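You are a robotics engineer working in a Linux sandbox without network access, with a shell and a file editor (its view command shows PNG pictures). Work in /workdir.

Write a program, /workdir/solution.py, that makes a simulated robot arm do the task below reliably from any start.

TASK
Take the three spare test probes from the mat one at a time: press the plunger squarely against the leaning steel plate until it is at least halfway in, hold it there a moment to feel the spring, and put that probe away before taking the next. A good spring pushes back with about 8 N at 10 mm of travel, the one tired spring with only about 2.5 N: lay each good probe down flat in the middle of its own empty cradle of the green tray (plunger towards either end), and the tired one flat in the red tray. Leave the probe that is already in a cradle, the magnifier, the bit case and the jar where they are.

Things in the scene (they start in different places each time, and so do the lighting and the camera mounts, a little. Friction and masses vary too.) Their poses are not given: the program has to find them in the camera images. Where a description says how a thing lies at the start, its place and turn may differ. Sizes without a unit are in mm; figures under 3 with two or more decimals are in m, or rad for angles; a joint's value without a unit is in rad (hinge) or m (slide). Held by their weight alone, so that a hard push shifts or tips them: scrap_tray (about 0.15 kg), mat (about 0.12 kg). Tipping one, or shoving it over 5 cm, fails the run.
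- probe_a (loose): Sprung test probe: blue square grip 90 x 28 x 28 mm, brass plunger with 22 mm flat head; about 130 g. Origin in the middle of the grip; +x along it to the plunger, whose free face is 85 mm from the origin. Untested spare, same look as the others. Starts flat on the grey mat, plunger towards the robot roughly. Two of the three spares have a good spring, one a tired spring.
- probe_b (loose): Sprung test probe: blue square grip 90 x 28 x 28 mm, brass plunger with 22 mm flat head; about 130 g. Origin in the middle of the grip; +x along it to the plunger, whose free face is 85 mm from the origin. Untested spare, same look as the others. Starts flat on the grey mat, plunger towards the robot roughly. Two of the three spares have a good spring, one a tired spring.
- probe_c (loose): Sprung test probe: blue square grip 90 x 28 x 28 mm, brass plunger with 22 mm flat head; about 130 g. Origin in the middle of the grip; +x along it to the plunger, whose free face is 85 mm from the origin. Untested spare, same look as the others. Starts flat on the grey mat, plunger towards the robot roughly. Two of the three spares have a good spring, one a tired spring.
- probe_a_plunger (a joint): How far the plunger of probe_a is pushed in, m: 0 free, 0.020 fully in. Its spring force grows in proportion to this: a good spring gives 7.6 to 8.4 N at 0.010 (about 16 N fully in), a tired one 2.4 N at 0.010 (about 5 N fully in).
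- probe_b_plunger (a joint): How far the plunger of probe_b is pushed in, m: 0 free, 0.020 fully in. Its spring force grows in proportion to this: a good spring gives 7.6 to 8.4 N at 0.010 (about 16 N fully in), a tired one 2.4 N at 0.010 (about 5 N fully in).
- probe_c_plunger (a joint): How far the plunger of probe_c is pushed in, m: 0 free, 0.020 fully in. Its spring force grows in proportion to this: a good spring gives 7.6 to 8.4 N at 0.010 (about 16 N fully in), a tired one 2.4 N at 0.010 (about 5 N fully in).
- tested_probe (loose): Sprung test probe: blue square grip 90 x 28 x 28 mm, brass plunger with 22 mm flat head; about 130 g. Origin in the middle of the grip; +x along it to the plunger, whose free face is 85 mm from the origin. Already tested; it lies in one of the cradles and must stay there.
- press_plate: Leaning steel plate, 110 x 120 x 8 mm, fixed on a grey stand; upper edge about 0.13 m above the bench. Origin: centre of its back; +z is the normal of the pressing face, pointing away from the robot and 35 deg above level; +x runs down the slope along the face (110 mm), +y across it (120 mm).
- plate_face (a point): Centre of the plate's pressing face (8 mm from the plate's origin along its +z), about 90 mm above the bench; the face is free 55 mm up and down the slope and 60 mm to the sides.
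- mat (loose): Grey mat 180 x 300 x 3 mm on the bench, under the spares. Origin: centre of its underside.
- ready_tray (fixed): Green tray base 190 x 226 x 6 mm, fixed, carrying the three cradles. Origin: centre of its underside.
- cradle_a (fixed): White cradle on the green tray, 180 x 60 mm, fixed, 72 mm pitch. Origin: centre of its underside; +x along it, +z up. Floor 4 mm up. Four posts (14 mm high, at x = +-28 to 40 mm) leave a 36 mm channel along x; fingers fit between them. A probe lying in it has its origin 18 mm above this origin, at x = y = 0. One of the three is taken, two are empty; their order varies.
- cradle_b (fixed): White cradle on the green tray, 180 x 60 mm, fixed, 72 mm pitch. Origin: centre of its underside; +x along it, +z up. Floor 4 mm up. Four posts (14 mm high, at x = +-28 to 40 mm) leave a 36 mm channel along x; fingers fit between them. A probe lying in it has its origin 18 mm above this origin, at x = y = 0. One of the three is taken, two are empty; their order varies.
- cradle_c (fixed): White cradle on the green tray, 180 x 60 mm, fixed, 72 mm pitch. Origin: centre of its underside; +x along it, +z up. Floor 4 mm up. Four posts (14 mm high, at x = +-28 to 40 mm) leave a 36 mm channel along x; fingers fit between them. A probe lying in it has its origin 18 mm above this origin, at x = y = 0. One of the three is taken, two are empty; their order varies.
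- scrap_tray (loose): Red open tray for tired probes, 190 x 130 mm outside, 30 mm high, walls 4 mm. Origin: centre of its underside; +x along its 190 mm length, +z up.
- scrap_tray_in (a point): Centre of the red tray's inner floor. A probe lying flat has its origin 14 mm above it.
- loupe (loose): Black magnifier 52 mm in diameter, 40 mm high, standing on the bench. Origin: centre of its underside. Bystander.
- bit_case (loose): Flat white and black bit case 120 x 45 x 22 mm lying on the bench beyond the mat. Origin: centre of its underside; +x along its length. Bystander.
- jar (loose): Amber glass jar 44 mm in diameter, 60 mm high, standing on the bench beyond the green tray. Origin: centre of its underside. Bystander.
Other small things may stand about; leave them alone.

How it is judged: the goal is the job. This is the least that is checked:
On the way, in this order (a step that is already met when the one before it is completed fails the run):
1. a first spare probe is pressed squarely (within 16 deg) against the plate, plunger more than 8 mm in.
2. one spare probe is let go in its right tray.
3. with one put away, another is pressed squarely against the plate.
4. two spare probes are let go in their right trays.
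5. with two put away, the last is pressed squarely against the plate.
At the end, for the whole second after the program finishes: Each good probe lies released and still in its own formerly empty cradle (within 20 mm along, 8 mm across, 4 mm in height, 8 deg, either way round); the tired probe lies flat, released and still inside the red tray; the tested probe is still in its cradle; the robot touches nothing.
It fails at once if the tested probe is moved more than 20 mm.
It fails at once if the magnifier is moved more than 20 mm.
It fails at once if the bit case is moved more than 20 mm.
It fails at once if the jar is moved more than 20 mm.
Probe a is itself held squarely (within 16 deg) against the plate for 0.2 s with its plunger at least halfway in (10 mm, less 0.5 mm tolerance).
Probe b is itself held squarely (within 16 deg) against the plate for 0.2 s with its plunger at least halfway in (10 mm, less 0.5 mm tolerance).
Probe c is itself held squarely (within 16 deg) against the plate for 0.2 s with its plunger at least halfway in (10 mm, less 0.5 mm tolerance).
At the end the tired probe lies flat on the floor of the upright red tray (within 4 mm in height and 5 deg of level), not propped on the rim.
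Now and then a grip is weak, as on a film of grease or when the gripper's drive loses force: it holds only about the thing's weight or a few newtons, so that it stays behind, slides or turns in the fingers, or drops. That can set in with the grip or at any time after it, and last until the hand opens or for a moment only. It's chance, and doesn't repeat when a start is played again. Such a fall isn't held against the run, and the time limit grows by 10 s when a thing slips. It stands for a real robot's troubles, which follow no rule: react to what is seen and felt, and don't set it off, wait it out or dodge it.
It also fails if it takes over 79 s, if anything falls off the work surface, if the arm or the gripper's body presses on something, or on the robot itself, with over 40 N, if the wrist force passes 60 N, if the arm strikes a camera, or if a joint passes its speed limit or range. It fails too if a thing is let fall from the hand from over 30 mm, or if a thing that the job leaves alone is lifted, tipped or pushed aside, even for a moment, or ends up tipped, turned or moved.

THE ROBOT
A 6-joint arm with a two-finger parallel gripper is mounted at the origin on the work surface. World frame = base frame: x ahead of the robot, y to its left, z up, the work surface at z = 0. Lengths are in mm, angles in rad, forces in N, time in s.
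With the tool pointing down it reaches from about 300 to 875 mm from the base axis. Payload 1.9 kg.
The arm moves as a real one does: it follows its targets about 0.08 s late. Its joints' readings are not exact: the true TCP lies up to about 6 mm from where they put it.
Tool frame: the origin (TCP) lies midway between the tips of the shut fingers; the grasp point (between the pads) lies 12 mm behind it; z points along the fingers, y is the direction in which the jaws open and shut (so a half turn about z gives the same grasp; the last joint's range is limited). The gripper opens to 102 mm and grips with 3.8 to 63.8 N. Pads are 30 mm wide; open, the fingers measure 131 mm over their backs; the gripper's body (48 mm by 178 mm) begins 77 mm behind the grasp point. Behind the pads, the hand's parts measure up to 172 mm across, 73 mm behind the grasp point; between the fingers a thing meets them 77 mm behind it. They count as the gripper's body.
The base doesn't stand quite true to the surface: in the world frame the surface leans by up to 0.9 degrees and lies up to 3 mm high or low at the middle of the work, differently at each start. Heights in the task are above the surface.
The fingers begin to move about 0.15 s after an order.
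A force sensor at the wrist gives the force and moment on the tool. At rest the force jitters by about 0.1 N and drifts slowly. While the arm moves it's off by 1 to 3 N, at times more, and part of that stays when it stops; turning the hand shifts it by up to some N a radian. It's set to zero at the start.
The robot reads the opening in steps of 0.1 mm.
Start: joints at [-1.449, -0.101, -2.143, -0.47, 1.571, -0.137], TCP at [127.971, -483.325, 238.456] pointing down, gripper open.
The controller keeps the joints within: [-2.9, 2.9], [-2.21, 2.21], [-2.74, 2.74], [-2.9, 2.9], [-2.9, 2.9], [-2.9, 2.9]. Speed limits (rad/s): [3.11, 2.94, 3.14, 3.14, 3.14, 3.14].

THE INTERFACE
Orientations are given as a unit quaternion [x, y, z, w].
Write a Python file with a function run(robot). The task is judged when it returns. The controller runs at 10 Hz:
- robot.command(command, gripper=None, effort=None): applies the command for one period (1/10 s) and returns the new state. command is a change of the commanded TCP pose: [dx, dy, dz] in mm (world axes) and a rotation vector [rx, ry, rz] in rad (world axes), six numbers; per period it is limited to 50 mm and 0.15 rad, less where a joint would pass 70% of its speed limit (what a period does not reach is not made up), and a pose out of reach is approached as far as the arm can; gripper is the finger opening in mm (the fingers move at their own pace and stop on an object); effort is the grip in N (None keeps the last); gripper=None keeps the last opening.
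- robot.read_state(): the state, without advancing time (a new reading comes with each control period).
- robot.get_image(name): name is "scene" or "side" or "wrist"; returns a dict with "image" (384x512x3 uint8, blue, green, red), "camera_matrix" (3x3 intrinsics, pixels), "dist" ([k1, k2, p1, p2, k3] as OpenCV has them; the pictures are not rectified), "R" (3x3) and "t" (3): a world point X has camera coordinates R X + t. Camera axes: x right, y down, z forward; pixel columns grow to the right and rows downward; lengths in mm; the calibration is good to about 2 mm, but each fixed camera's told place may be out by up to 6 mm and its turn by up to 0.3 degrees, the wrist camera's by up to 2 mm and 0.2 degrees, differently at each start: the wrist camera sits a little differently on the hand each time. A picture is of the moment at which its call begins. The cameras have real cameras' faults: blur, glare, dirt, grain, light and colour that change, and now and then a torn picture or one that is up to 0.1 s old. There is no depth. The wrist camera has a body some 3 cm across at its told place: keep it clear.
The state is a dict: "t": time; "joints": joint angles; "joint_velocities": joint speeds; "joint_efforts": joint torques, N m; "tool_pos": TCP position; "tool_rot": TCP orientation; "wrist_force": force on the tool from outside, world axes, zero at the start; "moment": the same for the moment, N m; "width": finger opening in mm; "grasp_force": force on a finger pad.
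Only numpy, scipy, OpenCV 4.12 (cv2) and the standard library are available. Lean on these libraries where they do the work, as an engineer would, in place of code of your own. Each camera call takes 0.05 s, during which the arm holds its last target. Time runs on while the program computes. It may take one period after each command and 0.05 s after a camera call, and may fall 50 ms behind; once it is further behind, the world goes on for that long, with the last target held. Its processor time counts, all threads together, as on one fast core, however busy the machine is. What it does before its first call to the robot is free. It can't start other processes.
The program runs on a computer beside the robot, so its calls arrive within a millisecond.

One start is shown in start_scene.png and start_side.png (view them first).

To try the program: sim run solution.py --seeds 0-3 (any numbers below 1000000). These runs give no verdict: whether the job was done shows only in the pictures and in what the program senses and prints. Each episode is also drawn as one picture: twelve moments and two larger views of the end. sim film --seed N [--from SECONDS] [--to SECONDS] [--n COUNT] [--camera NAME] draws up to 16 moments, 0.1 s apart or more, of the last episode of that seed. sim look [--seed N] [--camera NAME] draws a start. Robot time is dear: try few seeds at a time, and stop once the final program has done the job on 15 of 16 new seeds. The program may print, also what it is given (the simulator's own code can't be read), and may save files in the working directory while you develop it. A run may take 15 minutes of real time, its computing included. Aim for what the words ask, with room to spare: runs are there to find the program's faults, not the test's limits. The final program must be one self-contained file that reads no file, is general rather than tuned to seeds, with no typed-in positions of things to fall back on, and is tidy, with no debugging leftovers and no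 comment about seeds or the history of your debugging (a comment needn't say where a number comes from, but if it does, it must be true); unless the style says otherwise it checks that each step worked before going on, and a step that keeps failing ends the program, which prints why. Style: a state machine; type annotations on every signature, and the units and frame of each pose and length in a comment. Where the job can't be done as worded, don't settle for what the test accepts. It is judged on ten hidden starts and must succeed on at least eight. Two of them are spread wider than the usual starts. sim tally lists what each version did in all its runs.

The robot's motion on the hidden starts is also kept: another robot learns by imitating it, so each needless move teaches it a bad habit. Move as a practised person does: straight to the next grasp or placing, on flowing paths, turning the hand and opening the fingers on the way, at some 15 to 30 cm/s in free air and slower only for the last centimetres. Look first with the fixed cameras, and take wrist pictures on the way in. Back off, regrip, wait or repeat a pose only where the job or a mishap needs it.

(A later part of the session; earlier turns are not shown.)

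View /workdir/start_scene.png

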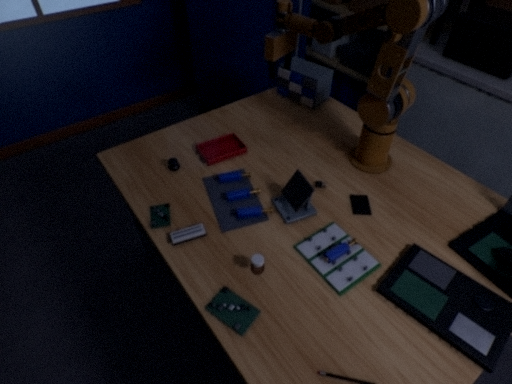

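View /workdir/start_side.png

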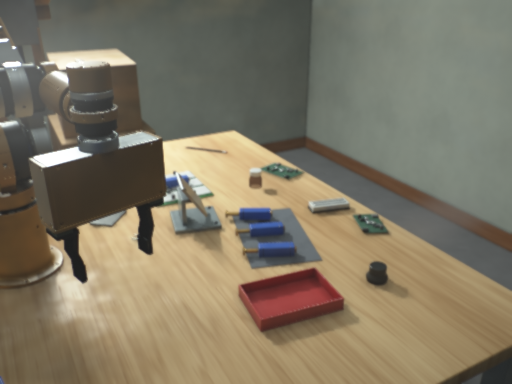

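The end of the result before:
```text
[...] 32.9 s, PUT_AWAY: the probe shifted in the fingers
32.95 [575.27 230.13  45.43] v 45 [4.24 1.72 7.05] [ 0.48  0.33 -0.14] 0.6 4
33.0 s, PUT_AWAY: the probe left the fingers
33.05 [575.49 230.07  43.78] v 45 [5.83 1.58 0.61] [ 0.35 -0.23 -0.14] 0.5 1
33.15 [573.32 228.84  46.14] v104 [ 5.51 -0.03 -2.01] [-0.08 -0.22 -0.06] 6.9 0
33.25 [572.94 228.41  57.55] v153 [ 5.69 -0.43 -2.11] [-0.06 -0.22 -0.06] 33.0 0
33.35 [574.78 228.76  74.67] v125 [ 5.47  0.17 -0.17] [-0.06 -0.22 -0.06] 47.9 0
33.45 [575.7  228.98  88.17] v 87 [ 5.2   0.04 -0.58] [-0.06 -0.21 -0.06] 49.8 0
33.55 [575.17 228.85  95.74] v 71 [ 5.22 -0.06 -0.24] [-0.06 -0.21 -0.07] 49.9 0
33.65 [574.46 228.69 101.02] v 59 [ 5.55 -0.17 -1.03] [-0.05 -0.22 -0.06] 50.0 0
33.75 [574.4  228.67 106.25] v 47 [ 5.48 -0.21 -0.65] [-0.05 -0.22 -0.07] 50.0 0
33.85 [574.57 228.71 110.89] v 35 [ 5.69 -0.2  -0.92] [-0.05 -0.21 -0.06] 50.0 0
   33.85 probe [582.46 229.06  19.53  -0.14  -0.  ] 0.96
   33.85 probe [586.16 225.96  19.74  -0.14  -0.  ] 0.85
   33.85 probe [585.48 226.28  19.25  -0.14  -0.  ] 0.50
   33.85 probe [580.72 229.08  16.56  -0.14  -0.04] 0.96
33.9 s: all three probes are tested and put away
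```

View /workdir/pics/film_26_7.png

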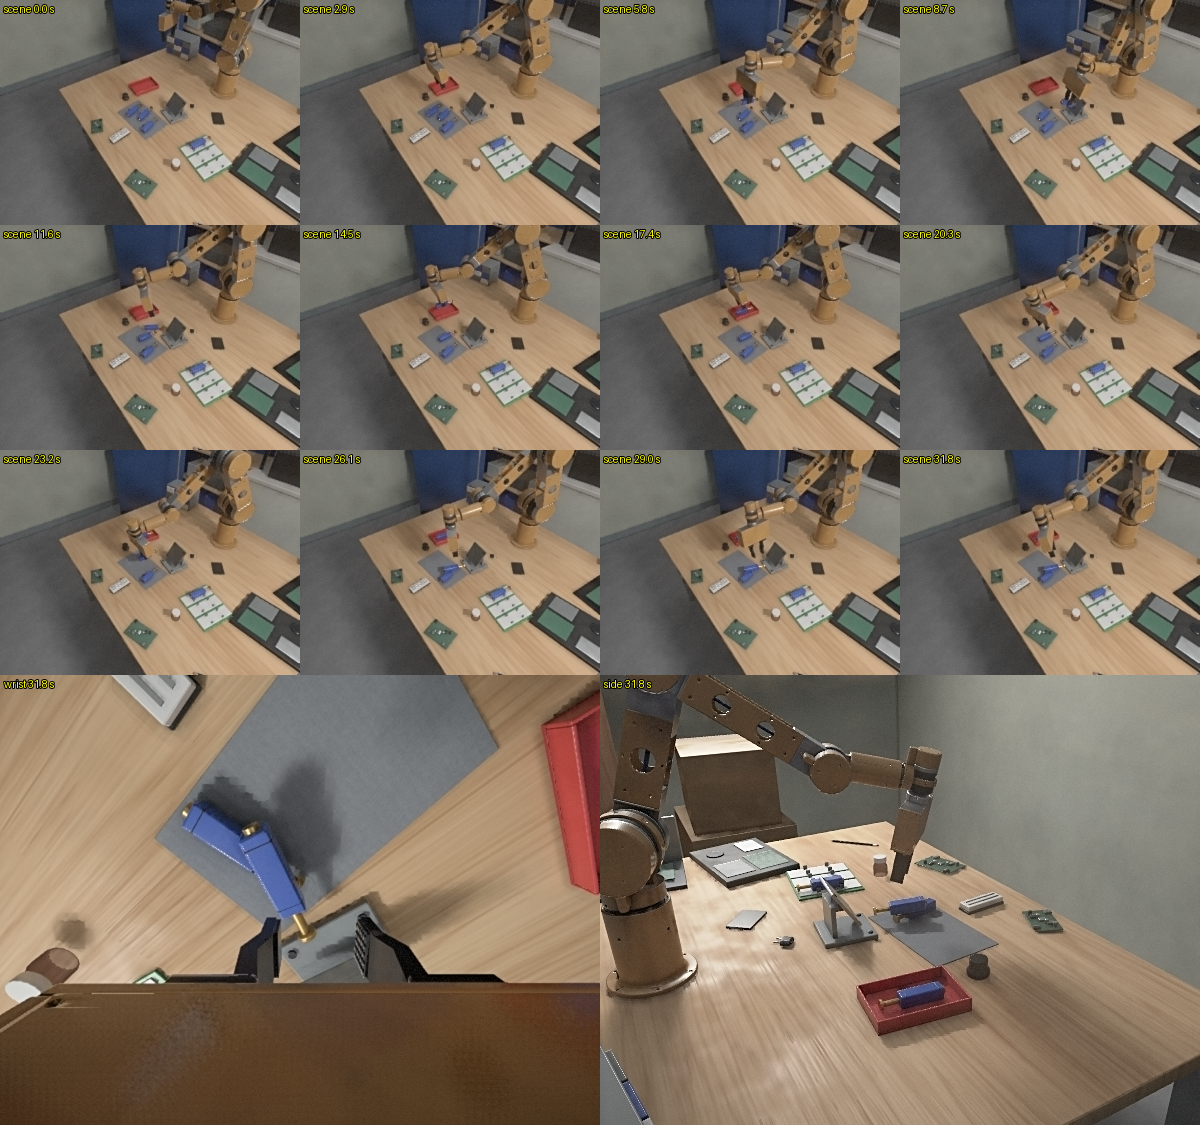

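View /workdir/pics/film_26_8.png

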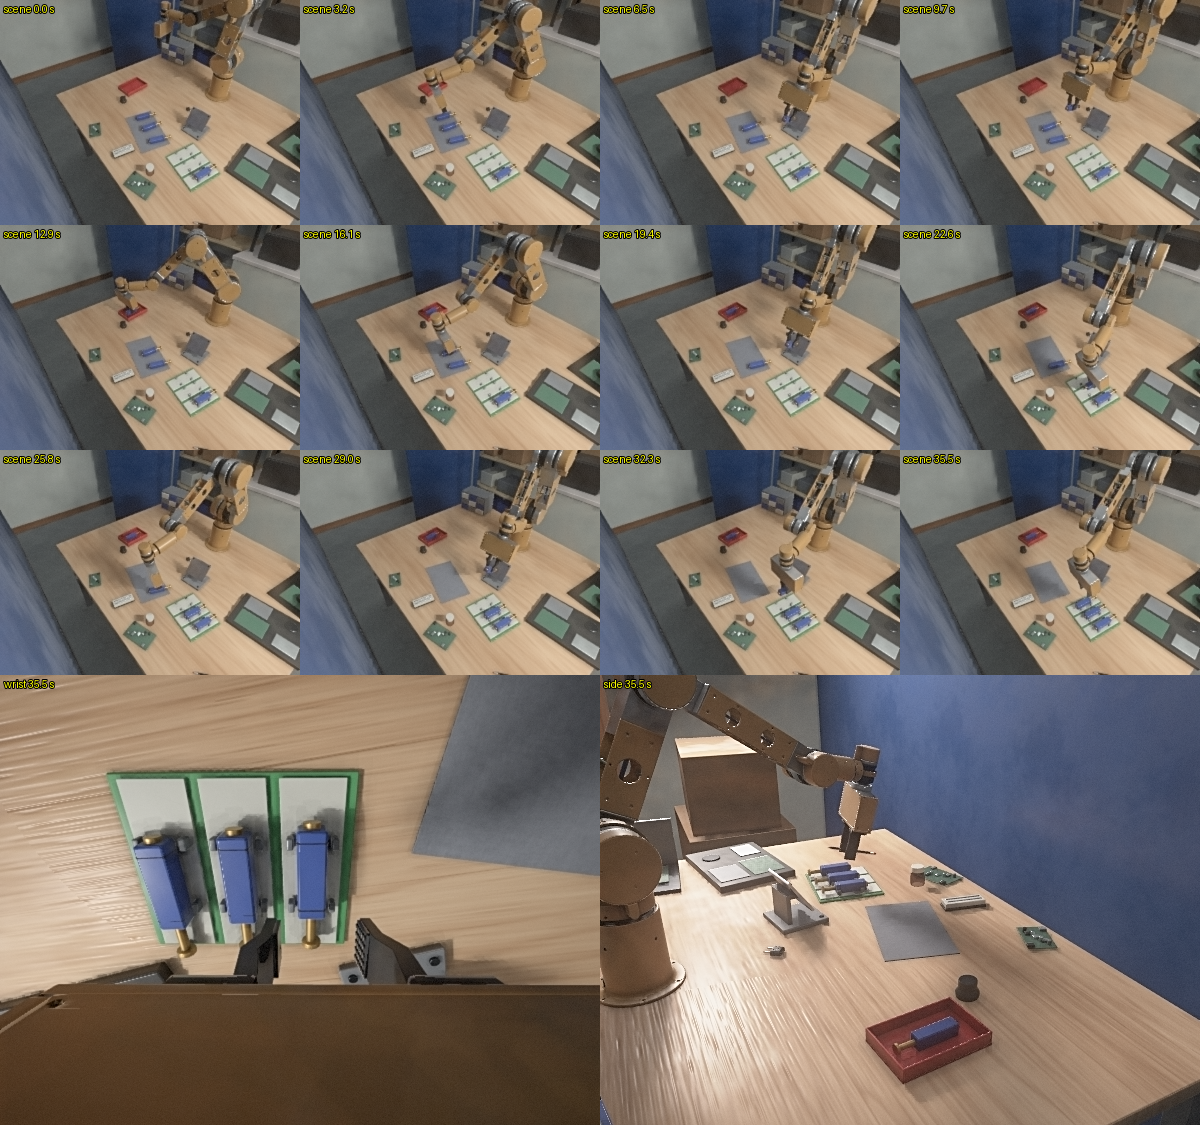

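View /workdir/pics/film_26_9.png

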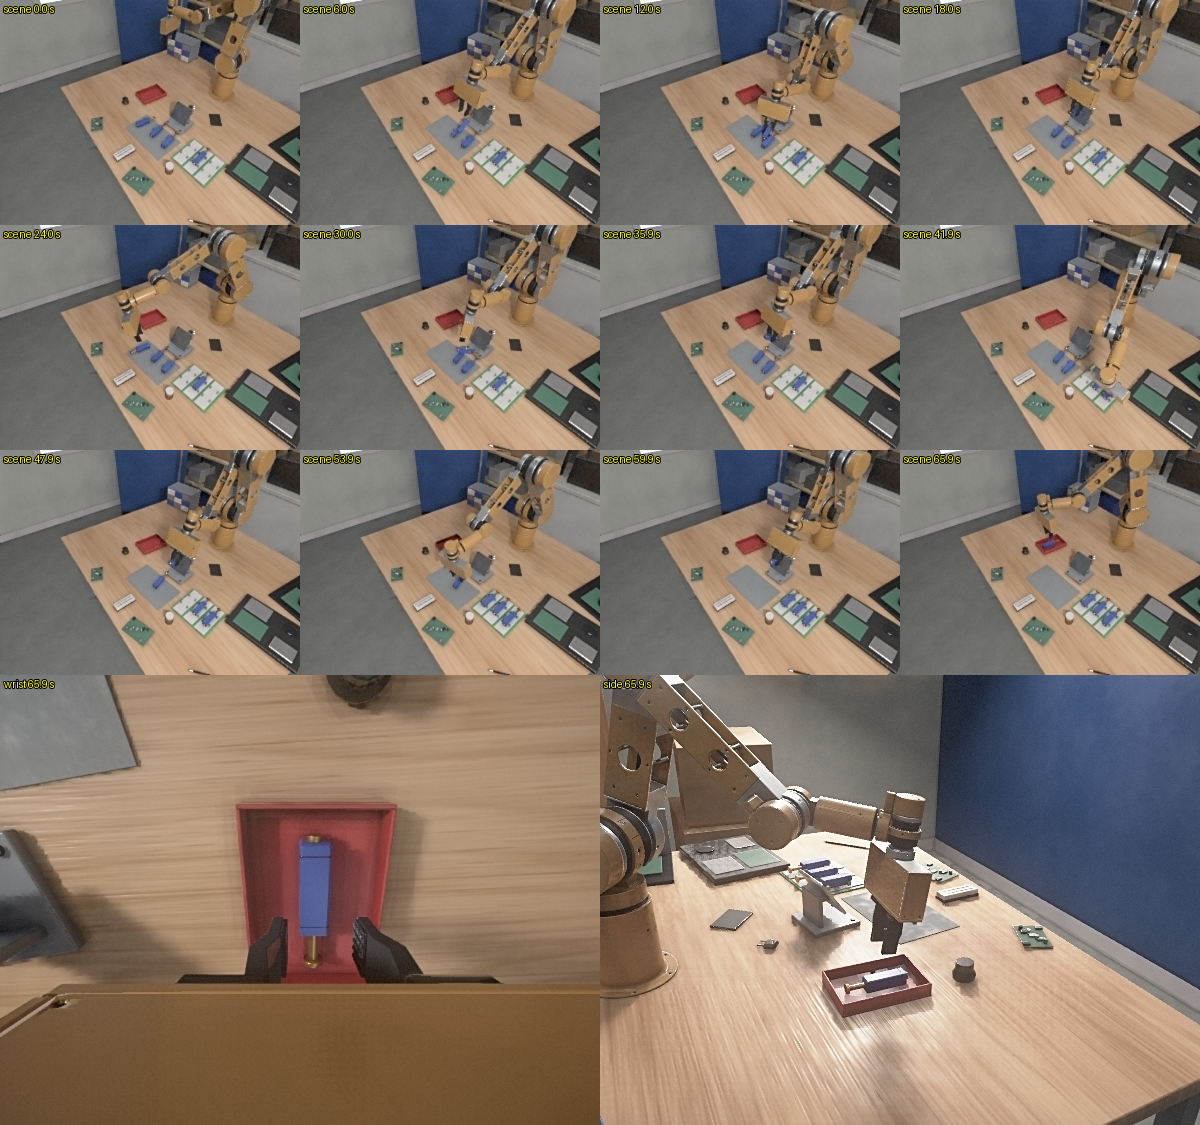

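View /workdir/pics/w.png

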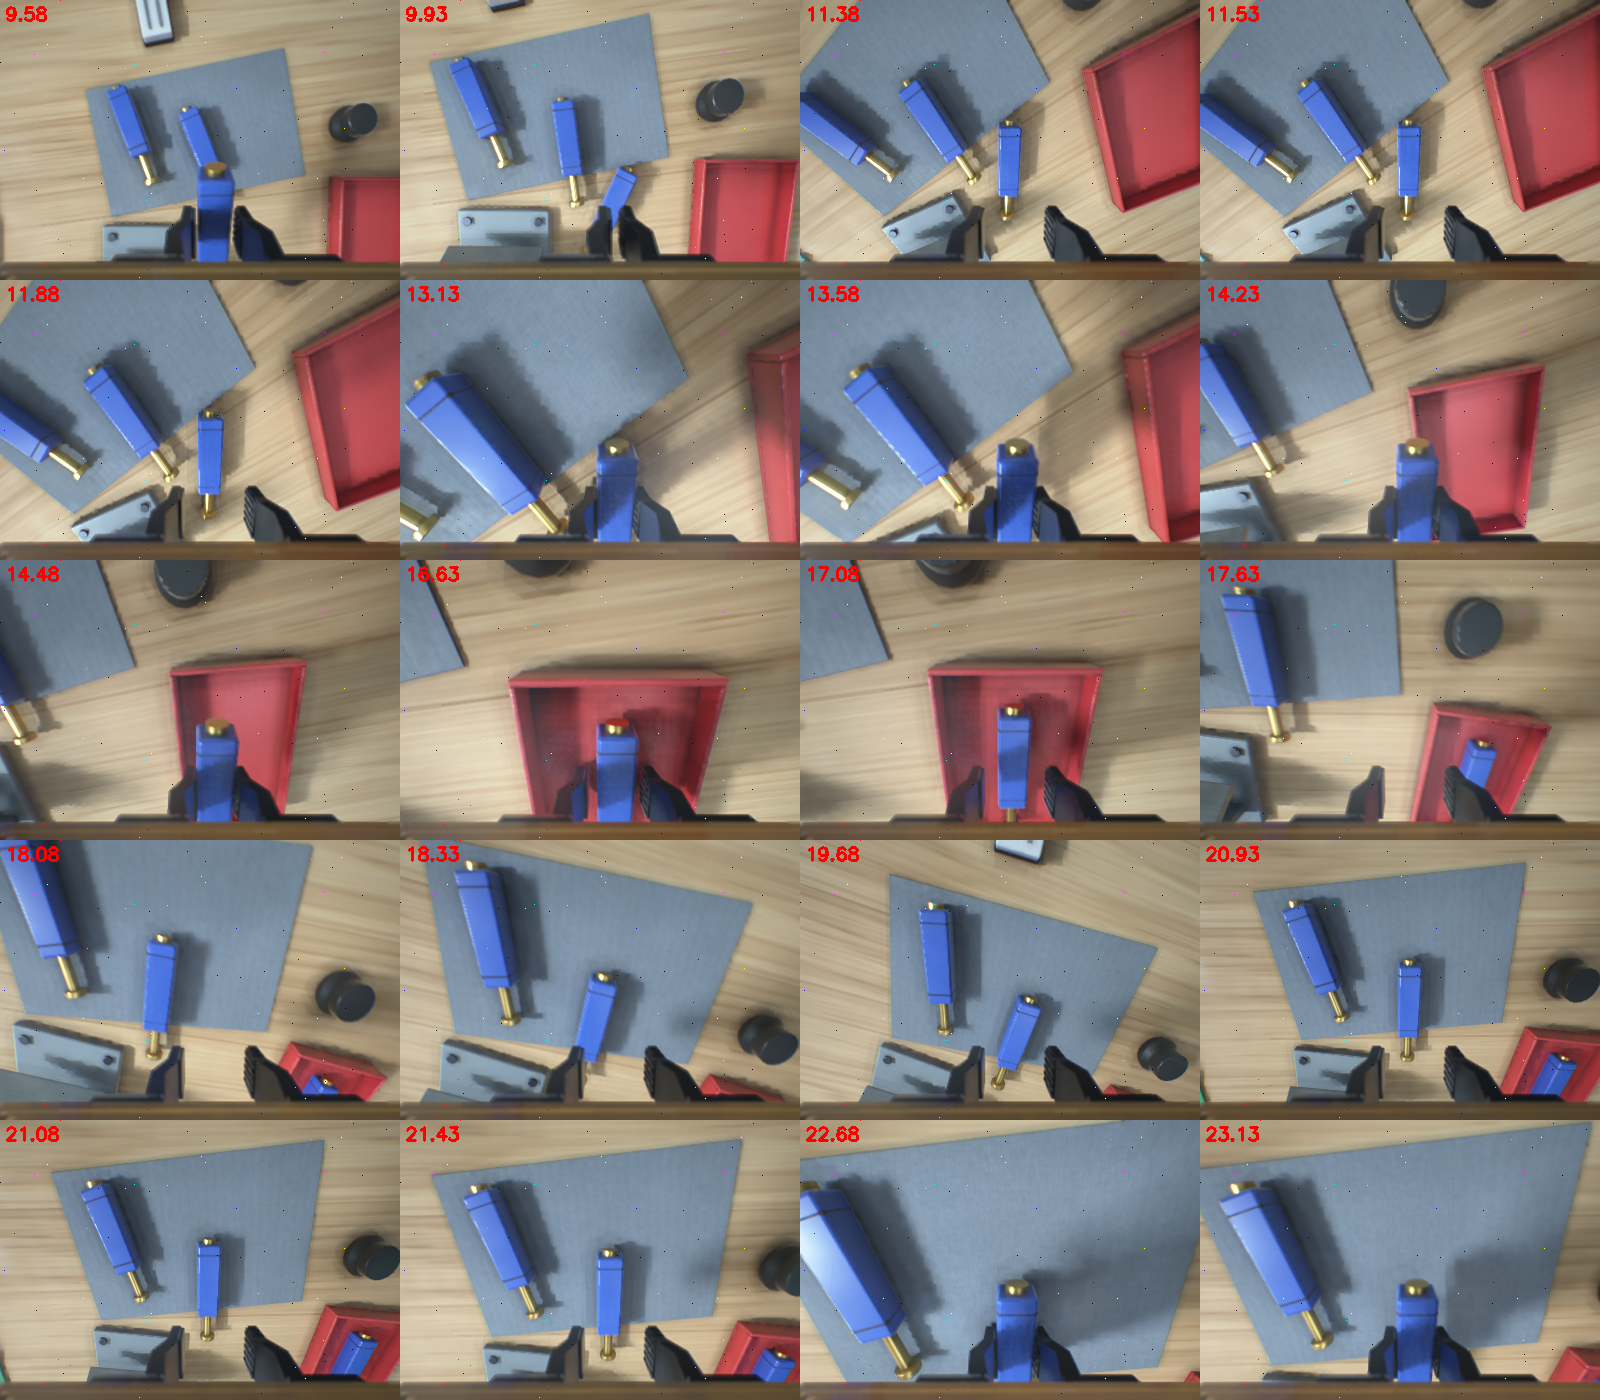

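```bash
cd /workdir; sim film --seed 9 --from 6.5 --to 18.5 --n 16 --camera wrist
```

```text
picture: /workdir/pics/part_0_9.png
```

View /workdir/pics/part_0_9.png

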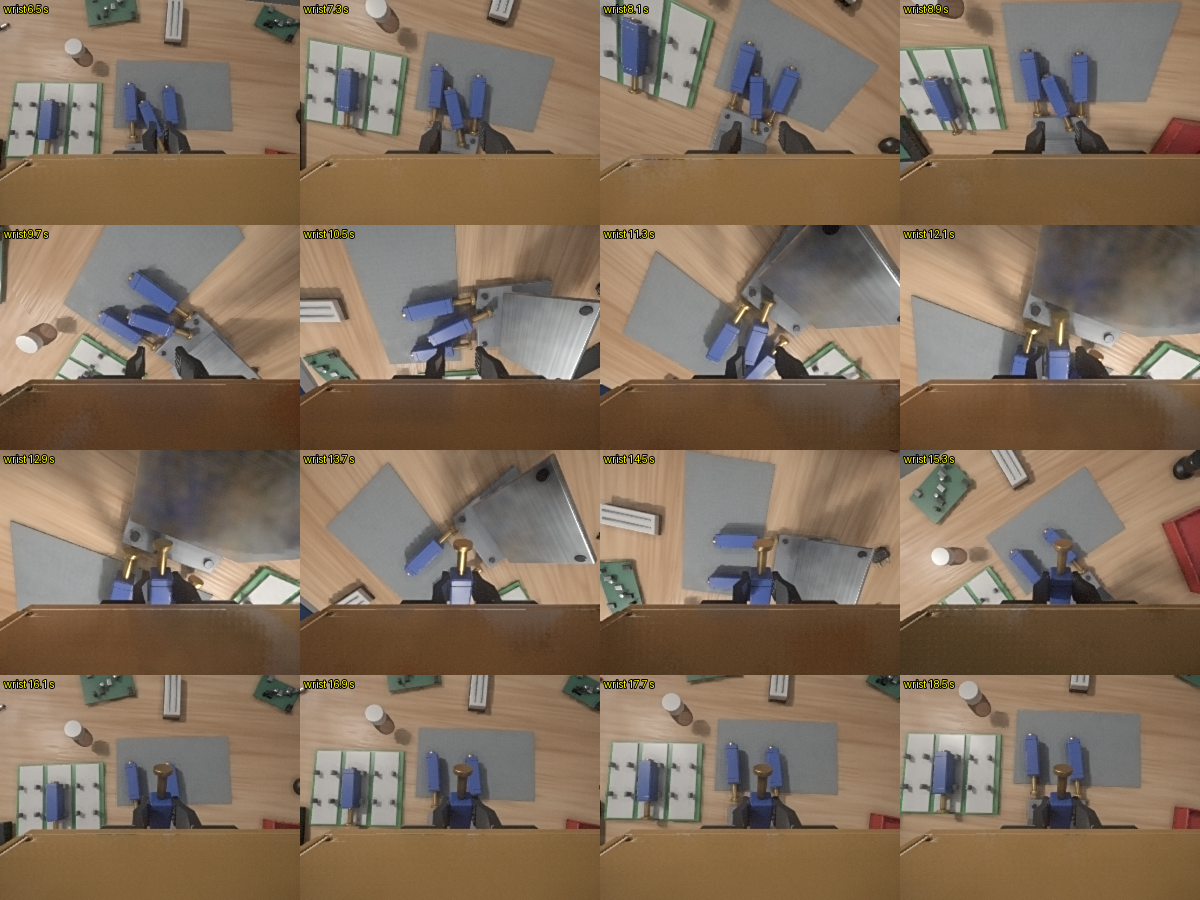

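```bash
cd /workdir; export OMP_NUM_THREADS=1; rm data/r10.pkl; python3 dev/harvest.py v2 7 8 9 | grep place
PYTHONPATH=dev python3 - <<'E'
from ed import Ed
e=Ed()
e.between("def find_probes(","def taken_cradle(",'''def blue_patches(views: Sequence[View], count: int, known: Sequence[Pose]) -> list[Pose]:
    """Rough poses of up to count probes besides the known ones, plungers on the robot's side."""
    height = MAT_TOP + HALF_GRIP
    blue = sum(np.maximum(colour_map(view, BLUE, height + 4), -0.02) for view in views)
    matches = match_pattern(blue, [(0, 126, 76, -1), (0, 90, 34, 1)],
                            np.radians(np.arange(-90, 90, 15)), count + len(known))
    poses = [moved(pose, height * UP) for pose, contrast in matches if contrast > 0.04]
    for other in known:
        gaps = [np.linalg.norm(pose[:2] - other[:2]) for pose in poses]
        if gaps and min(gaps) < 30:
            poses.pop(int(np.argmin(gaps)))
    return poses[:count]


def fit_fallen(view: View, rough: Pose, known: Sequence[Pose]) -> Thing | None:
    """Fit a probe that may lie propped up, other than the known ones, to a close view."""
    ray = (view.eye - rough[:3]) / (view.eye[2] - rough[2])
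    fits = []
    for lift, turn, tilt in itertools.product((0.0, 18.0), (0.0, -0.25, 0.25), (0.0, -0.25, 0.25)):
        start = rough + make_pose(lift * ray, turn, tilt)
        probe, share = fit_edges(view, Thing(PROBE, start, spread(10, 9, 0.15, 0.15)))
        probe, share = fit_edges(view, Thing(PROBE, probe.pose, spread(6, 9, 0.08, 0.12)))
        if all(np.linalg.norm(probe.pose[:3] - other[:3]) > 18 for other in known):
            fits.append((share - 0.2 * abs(probe.pose[4]), len(fits), probe))
            if share > 0.9:
                break
    return max(fits)[2] if fits and max(fits)[0] > 0.45 else None


def shaft_shows(view: View, probe: Pose, end: float) -> float:
    """How much brassier than its flanks the line beyond one end of the grip is (+1 is the tail)."""
    points = np.array([[[end * x, y, 0] for x in range(57, 78, 2)] for y in (-11, -2, 2, 11)])
    colours = view.sample(view.image, view.project(to_world(probe, points)))
    left, a, b, right = colours @ BRASS / (colours.sum(-1) + 0.3)
    return float(np.median((a + b) / 2 - (left + right) / 2))


''')
e.rep("STEEL = ","BRASS = np.array([-1.0, 0.5, 0.5])\nSTEEL = ")
e.rep("""            probes = find_probes(views, 3, [self.cradle_pose(self.taken)])
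""","""            patches = blue_patches(views, 3, [self.cradle_pose(self.taken)])
            probes = [probe for pose in patches if (probe := settle(views, PROBE, pose))]
""")
e.save()
E
cat > dev/ef.py <<'E'
import sys,pickle,glob,time; sys.path[:0]=['.','dev']
import numpy as np,cv2, solution as S
np.set_printoptions(precision=2,suppress=True,linewidth=170)
T=[];H=[]
for f in sorted(glob.glob('data/h*.pkl')):
    t=[];h=[]
    for e in pickle.load(open(f,'rb')):
        if e['name']!='PROBE' or e['share']<.8: continue
        v=S.View(e['v'][0].astype('f4'),*e['v'][1:])
        if v.doubt==0: h.append(S.shaft_shows(v,e['fit'],1))
        elif v.shows(S.to_world(e['fit'],np.array([[-78.,0,0],[78,0,0]]))).all(): t.append((S.shaft_shows(v,e['fit'],-1),S.shaft_shows(v,e['fit'],1)))
    t=np.array(t);print(f,len(t),'plunger min %.2f med %.2f tail max %.2f; hand tail max %.2f'%(t[:,0].min(),np.median(t[:,0]),t[:,1].max(),max(h)))
ims=[]
for e in pickle.load(open('data/h8.pkl','rb')):
    if e['t']>24.8 and e['v'][4]:
        v=S.View(e['v'][0].astype('f4'),*e['v'][1:]);r=e['pose'].copy();r[2]=17;r[4]=0;t0=time.time()
        known=[np.array([640.9,-37.9,14.4,.25,0])]
        p=S.fit_fallen(v,r,known);print(e['t'],r,p and (p.pose,S.fit_edges(v,p)[1],S.shaft_shows(v,p.pose,-1),S.shaft_shows(v,p.pose,1)),time.time()-t0)
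        im=cv2.resize(np.clip(v.image*190,0,255).astype('u1'),None,fx=3,fy=3)
        if p:
            for b in p.solids():
                for q in v.project(b.edges(3)[:,0]): cv2.circle(im,tuple((q*3+1).astype(int).tolist()),1,(0,255,255),-1)
        ims.append(im[200:800,450:1050])
while len(ims)%3: ims.append(ims[0]*0)
cv2.imwrite('pics/w.png',np.vstack([np.hstack(ims[i:i+3]) for i in range(0,len(ims),3)]))
E
python3 dev/ef.py
```

View /workdir/pics/w.png

```text
7 place False early 2.5 tray z -5.5 home z 13.5 seen [ 1.7  1.1 -9.1 -0.   0.3] peak 8
7 place True early -0.4 tray z -4.1 home z 13.0 seen [ 1.   1.1 -9.2 -0.   0.3] peak 16
8 place False early -2.1 tray z -8.4 home z 14.9 seen [ 2.3  0.6 -8.5 -0.   0.3] peak 4
9 place False early 8.7 tray z -9.2 home z 15.6 seen [  1.4   1.4 -10.   -0.    0.2] peak 6
9 place None early -5.6 tray z -9.2 home z 18.1 seen [ 1.5  1.2 -8.2 -0.   0.2] peak 7
9 place True early -0.8 tray z -1.6 home z 18.1 seen [ 1.   1.2 -8.6 -0.   0.2] peak 9
9 place True early -1.6 tray z -1.3 home z 13.2 seen [  2.3   1.2 -10.   -0.    0.2] peak 14
data/h1.pkl 9 plunger min -0.07 med 0.15 tail max 0.00; hand tail max 0.10
data/h2.pkl 6 plunger min 0.07 med 0.16 tail max 0.00; hand tail max 0.09
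data/h3.pkl 6 plunger min 0.16 med 0.17 tail max 0.00; hand tail max 0.09
data/h4.pkl 6 plunger min 0.06 med 0.14 tail max 0.00; hand tail max 0.01
data/h5.pkl 8 plunger min 0.16 med 0.18 tail max 0.00; hand tail max 0.08
data/h6.pkl 7 plunger min 0.03 med 0.12 tail max 0.01; hand tail max 0.06
data/h7.pkl 13 plunger min 0.04 med 0.06 tail max 0.00; hand tail max 0.04
data/h8.pkl 15 plunger min 0.04 med 0.11 tail max 0.00; hand tail max 0.10
data/h9.pkl 21 plunger min 0.07 med 0.18 tail max 0.01; hand tail max 0.05
24.8833 [562.   -84.    17.    -0.79   0.  ] (array([598.  , -60.65,  35.97,  -0.31,  -0.  ]), 0.9838709677419355, -0.012109363807379356, 0.0005678754090879118) 0.03488564491271973
26.6333 [566.99 -83.24  17.    -0.69   0.  ] (array([594.48, -56.05,  37.49,  -0.25,  -0.11]), 0.7083333333333334, 0.0793742943563854, 0.0034835605430879185) 0.42989611625671387
26.6333 [558.   -68.    17.    -1.31   0.  ] None 0.4171779155731201
26.6333 [558.   -68.    17.    -1.57   0.  ] None 0.41453099250793457
28.6833 [552.42 -56.97  17.     1.57   0.  ] (array([545.44, -65.53,  44.68,   1.65,  -0.08]), 0.46774193548387094, 0.0005426963005506144, -0.0004387362354907054) 0.42208170890808105
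28.6833 [562.   -84.    17.    -0.79   0.  ] (array([595.07, -61.83,  46.58,  -0.35,   0.15]), 0.8484848484848485, 0.14717429690057515, 0.0005089919951267174) 0.4268069267272949
30.4833 [566.6  -82.93  17.    -0.71   0.  ] (array([590.61, -54.55,  27.92,  -0.32,  -0.09]), 0.5070422535211268, 0.05571741736653951, 0.00010683352501052179) 0.42916083335876465
```

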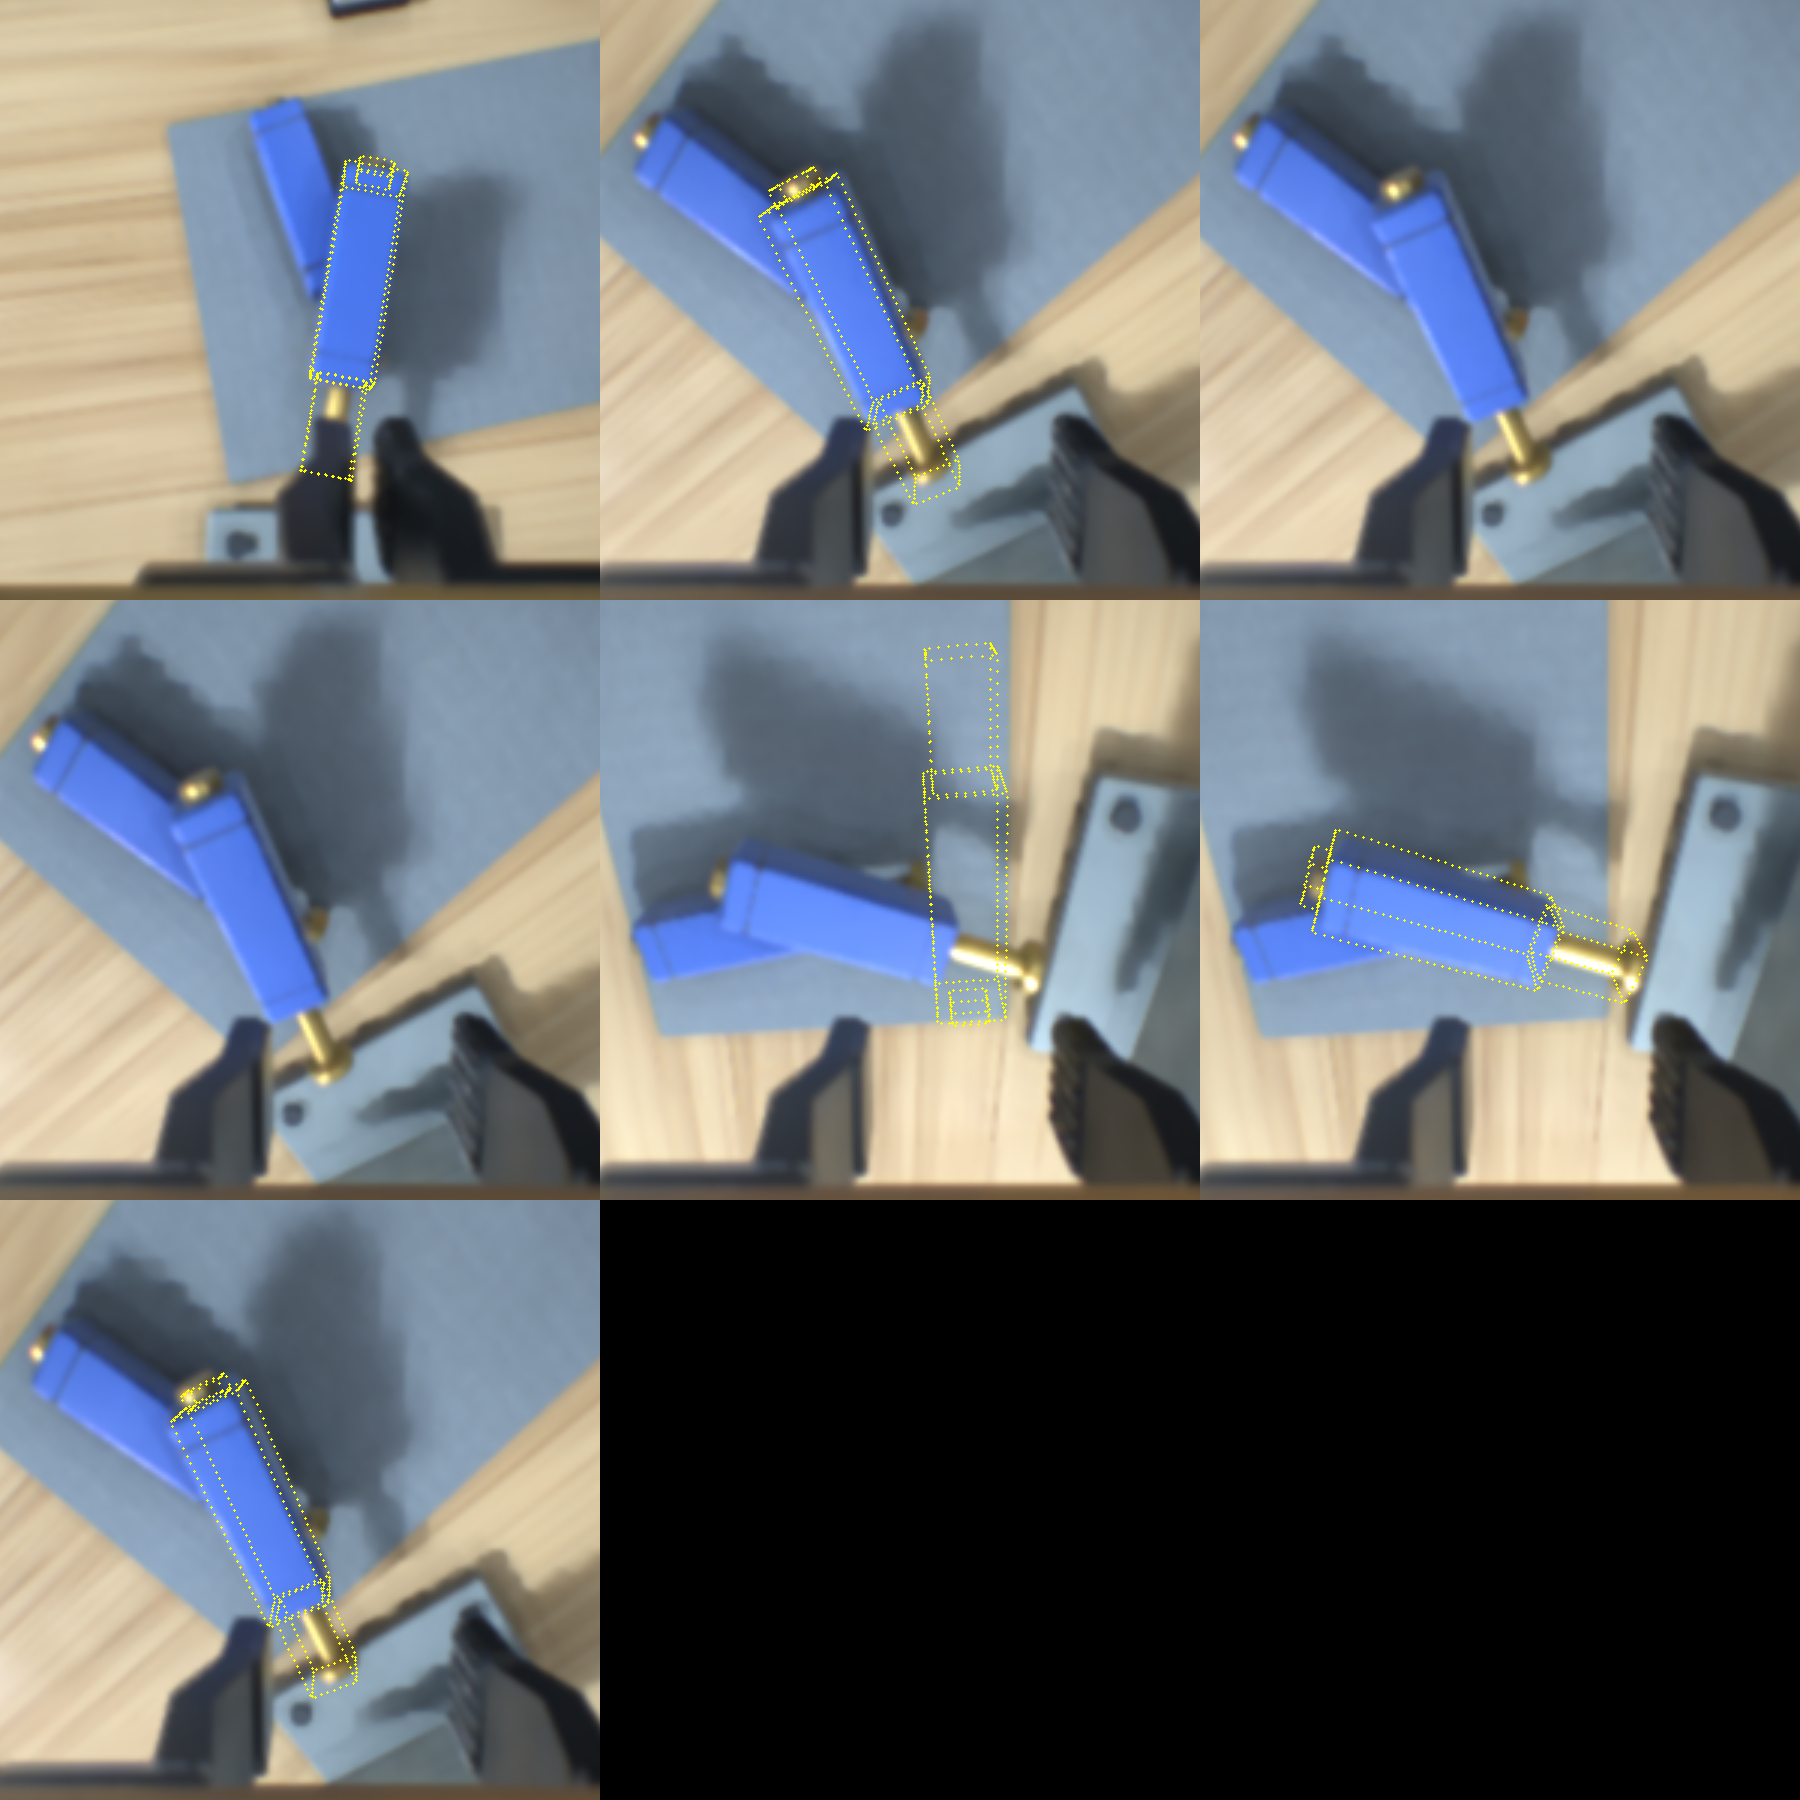

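```bash
cd /workdir; export OMP_NUM_THREADS=1; cat > dev/er.py <<'E'
import sys,pickle,glob; sys.path[:0]=['.','dev']
import numpy as np,cv2, solution as S
np.set_printoptions(precision=1,suppress=True,linewidth=170)
truth={1:-6.7+.2+2.4,2:-3.5+6,3:-1.9+2.5+.4,4:-9+8.6,5:-11.5+3.4,6:-.8+1,7:-5.5+2.9,9:-9.2+8.7+1}
hull=S.box((0,0,15),(190,130,30));ed=hull.edges(8)
top=S.Shape(S.RED,[(ed[ed[:,0,2]>1],S.Edge.COLOURED)],[hull])
ims=[]
for k,z in truth.items():
    o=[];p=[]
    for e in pickle.load(open(f'data/h{k}.pkl','rb')):
        if e['name']!='SCRAP': continue
        v=S.View(e['v'][0].astype('f4'),*e['v'][1:]);r=e['fit'].copy();r[2]=z
        a,s=S.fit_edges(v,S.Thing(S.SCRAP,r,S.spread(4,6,.03)));b,s2=S.fit_edges(v,S.Thing(top,r,S.spread(4,6,.03)))
        o.append(a.pose[2]-z);p.append(b.pose[2]-z)
        if k in(4,9,2):
            im=cv2.resize(np.clip(v.image*190,0,255).astype('u1'),None,fx=2,fy=2);i,n=S.edge_samples(v,S.SCRAP,a.pose)
            for q in v.project(S.to_world(a.pose,S.SCRAP.points[i])): cv2.circle(im,tuple((q*2+1).astype(int).tolist()),1,(0,255,255),-1)
            ims.append(im[100:560,300:1024])
    print(k,np.array(o),np.array(p))
ims=ims[:9]
while len(ims)%3: ims.append(ims[0]*0)
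cv2.imwrite('pics/w.png',np.vstack([np.hstack(ims[i:i+3]) for i in range(0,len(ims),3)]))
E
python3 dev/er.py
```

View /workdir/pics/w.png

```text
1 [ 0.  -7.  -6.2  2.3] [ 0.  -5.1 -4.5 -3.7]
2 [-7.5  6.  -5.5] [ 0.   0.  -5.2]
3 [-3.5 -3.1 -3. ] [ 0.  -2.2 -3.6]
4 [-8.  -8.1 -8.  -7.6] [-8.7 -8.7 -7.6 -7.9]
5 [-5.6 -4.7 -4.5] [ 0.   0.  -2.1]
6 [-1.8 -1.4 -1.7] [ 0.   0.  -2.1]
7 [-2.9 -2.3 -3.4] [ 0.  -1.8 -2. ]
9 [ -1.8  -9.4 -10.8  -8.4] [ 0.  -6.5 -4.5 -8.8]
```

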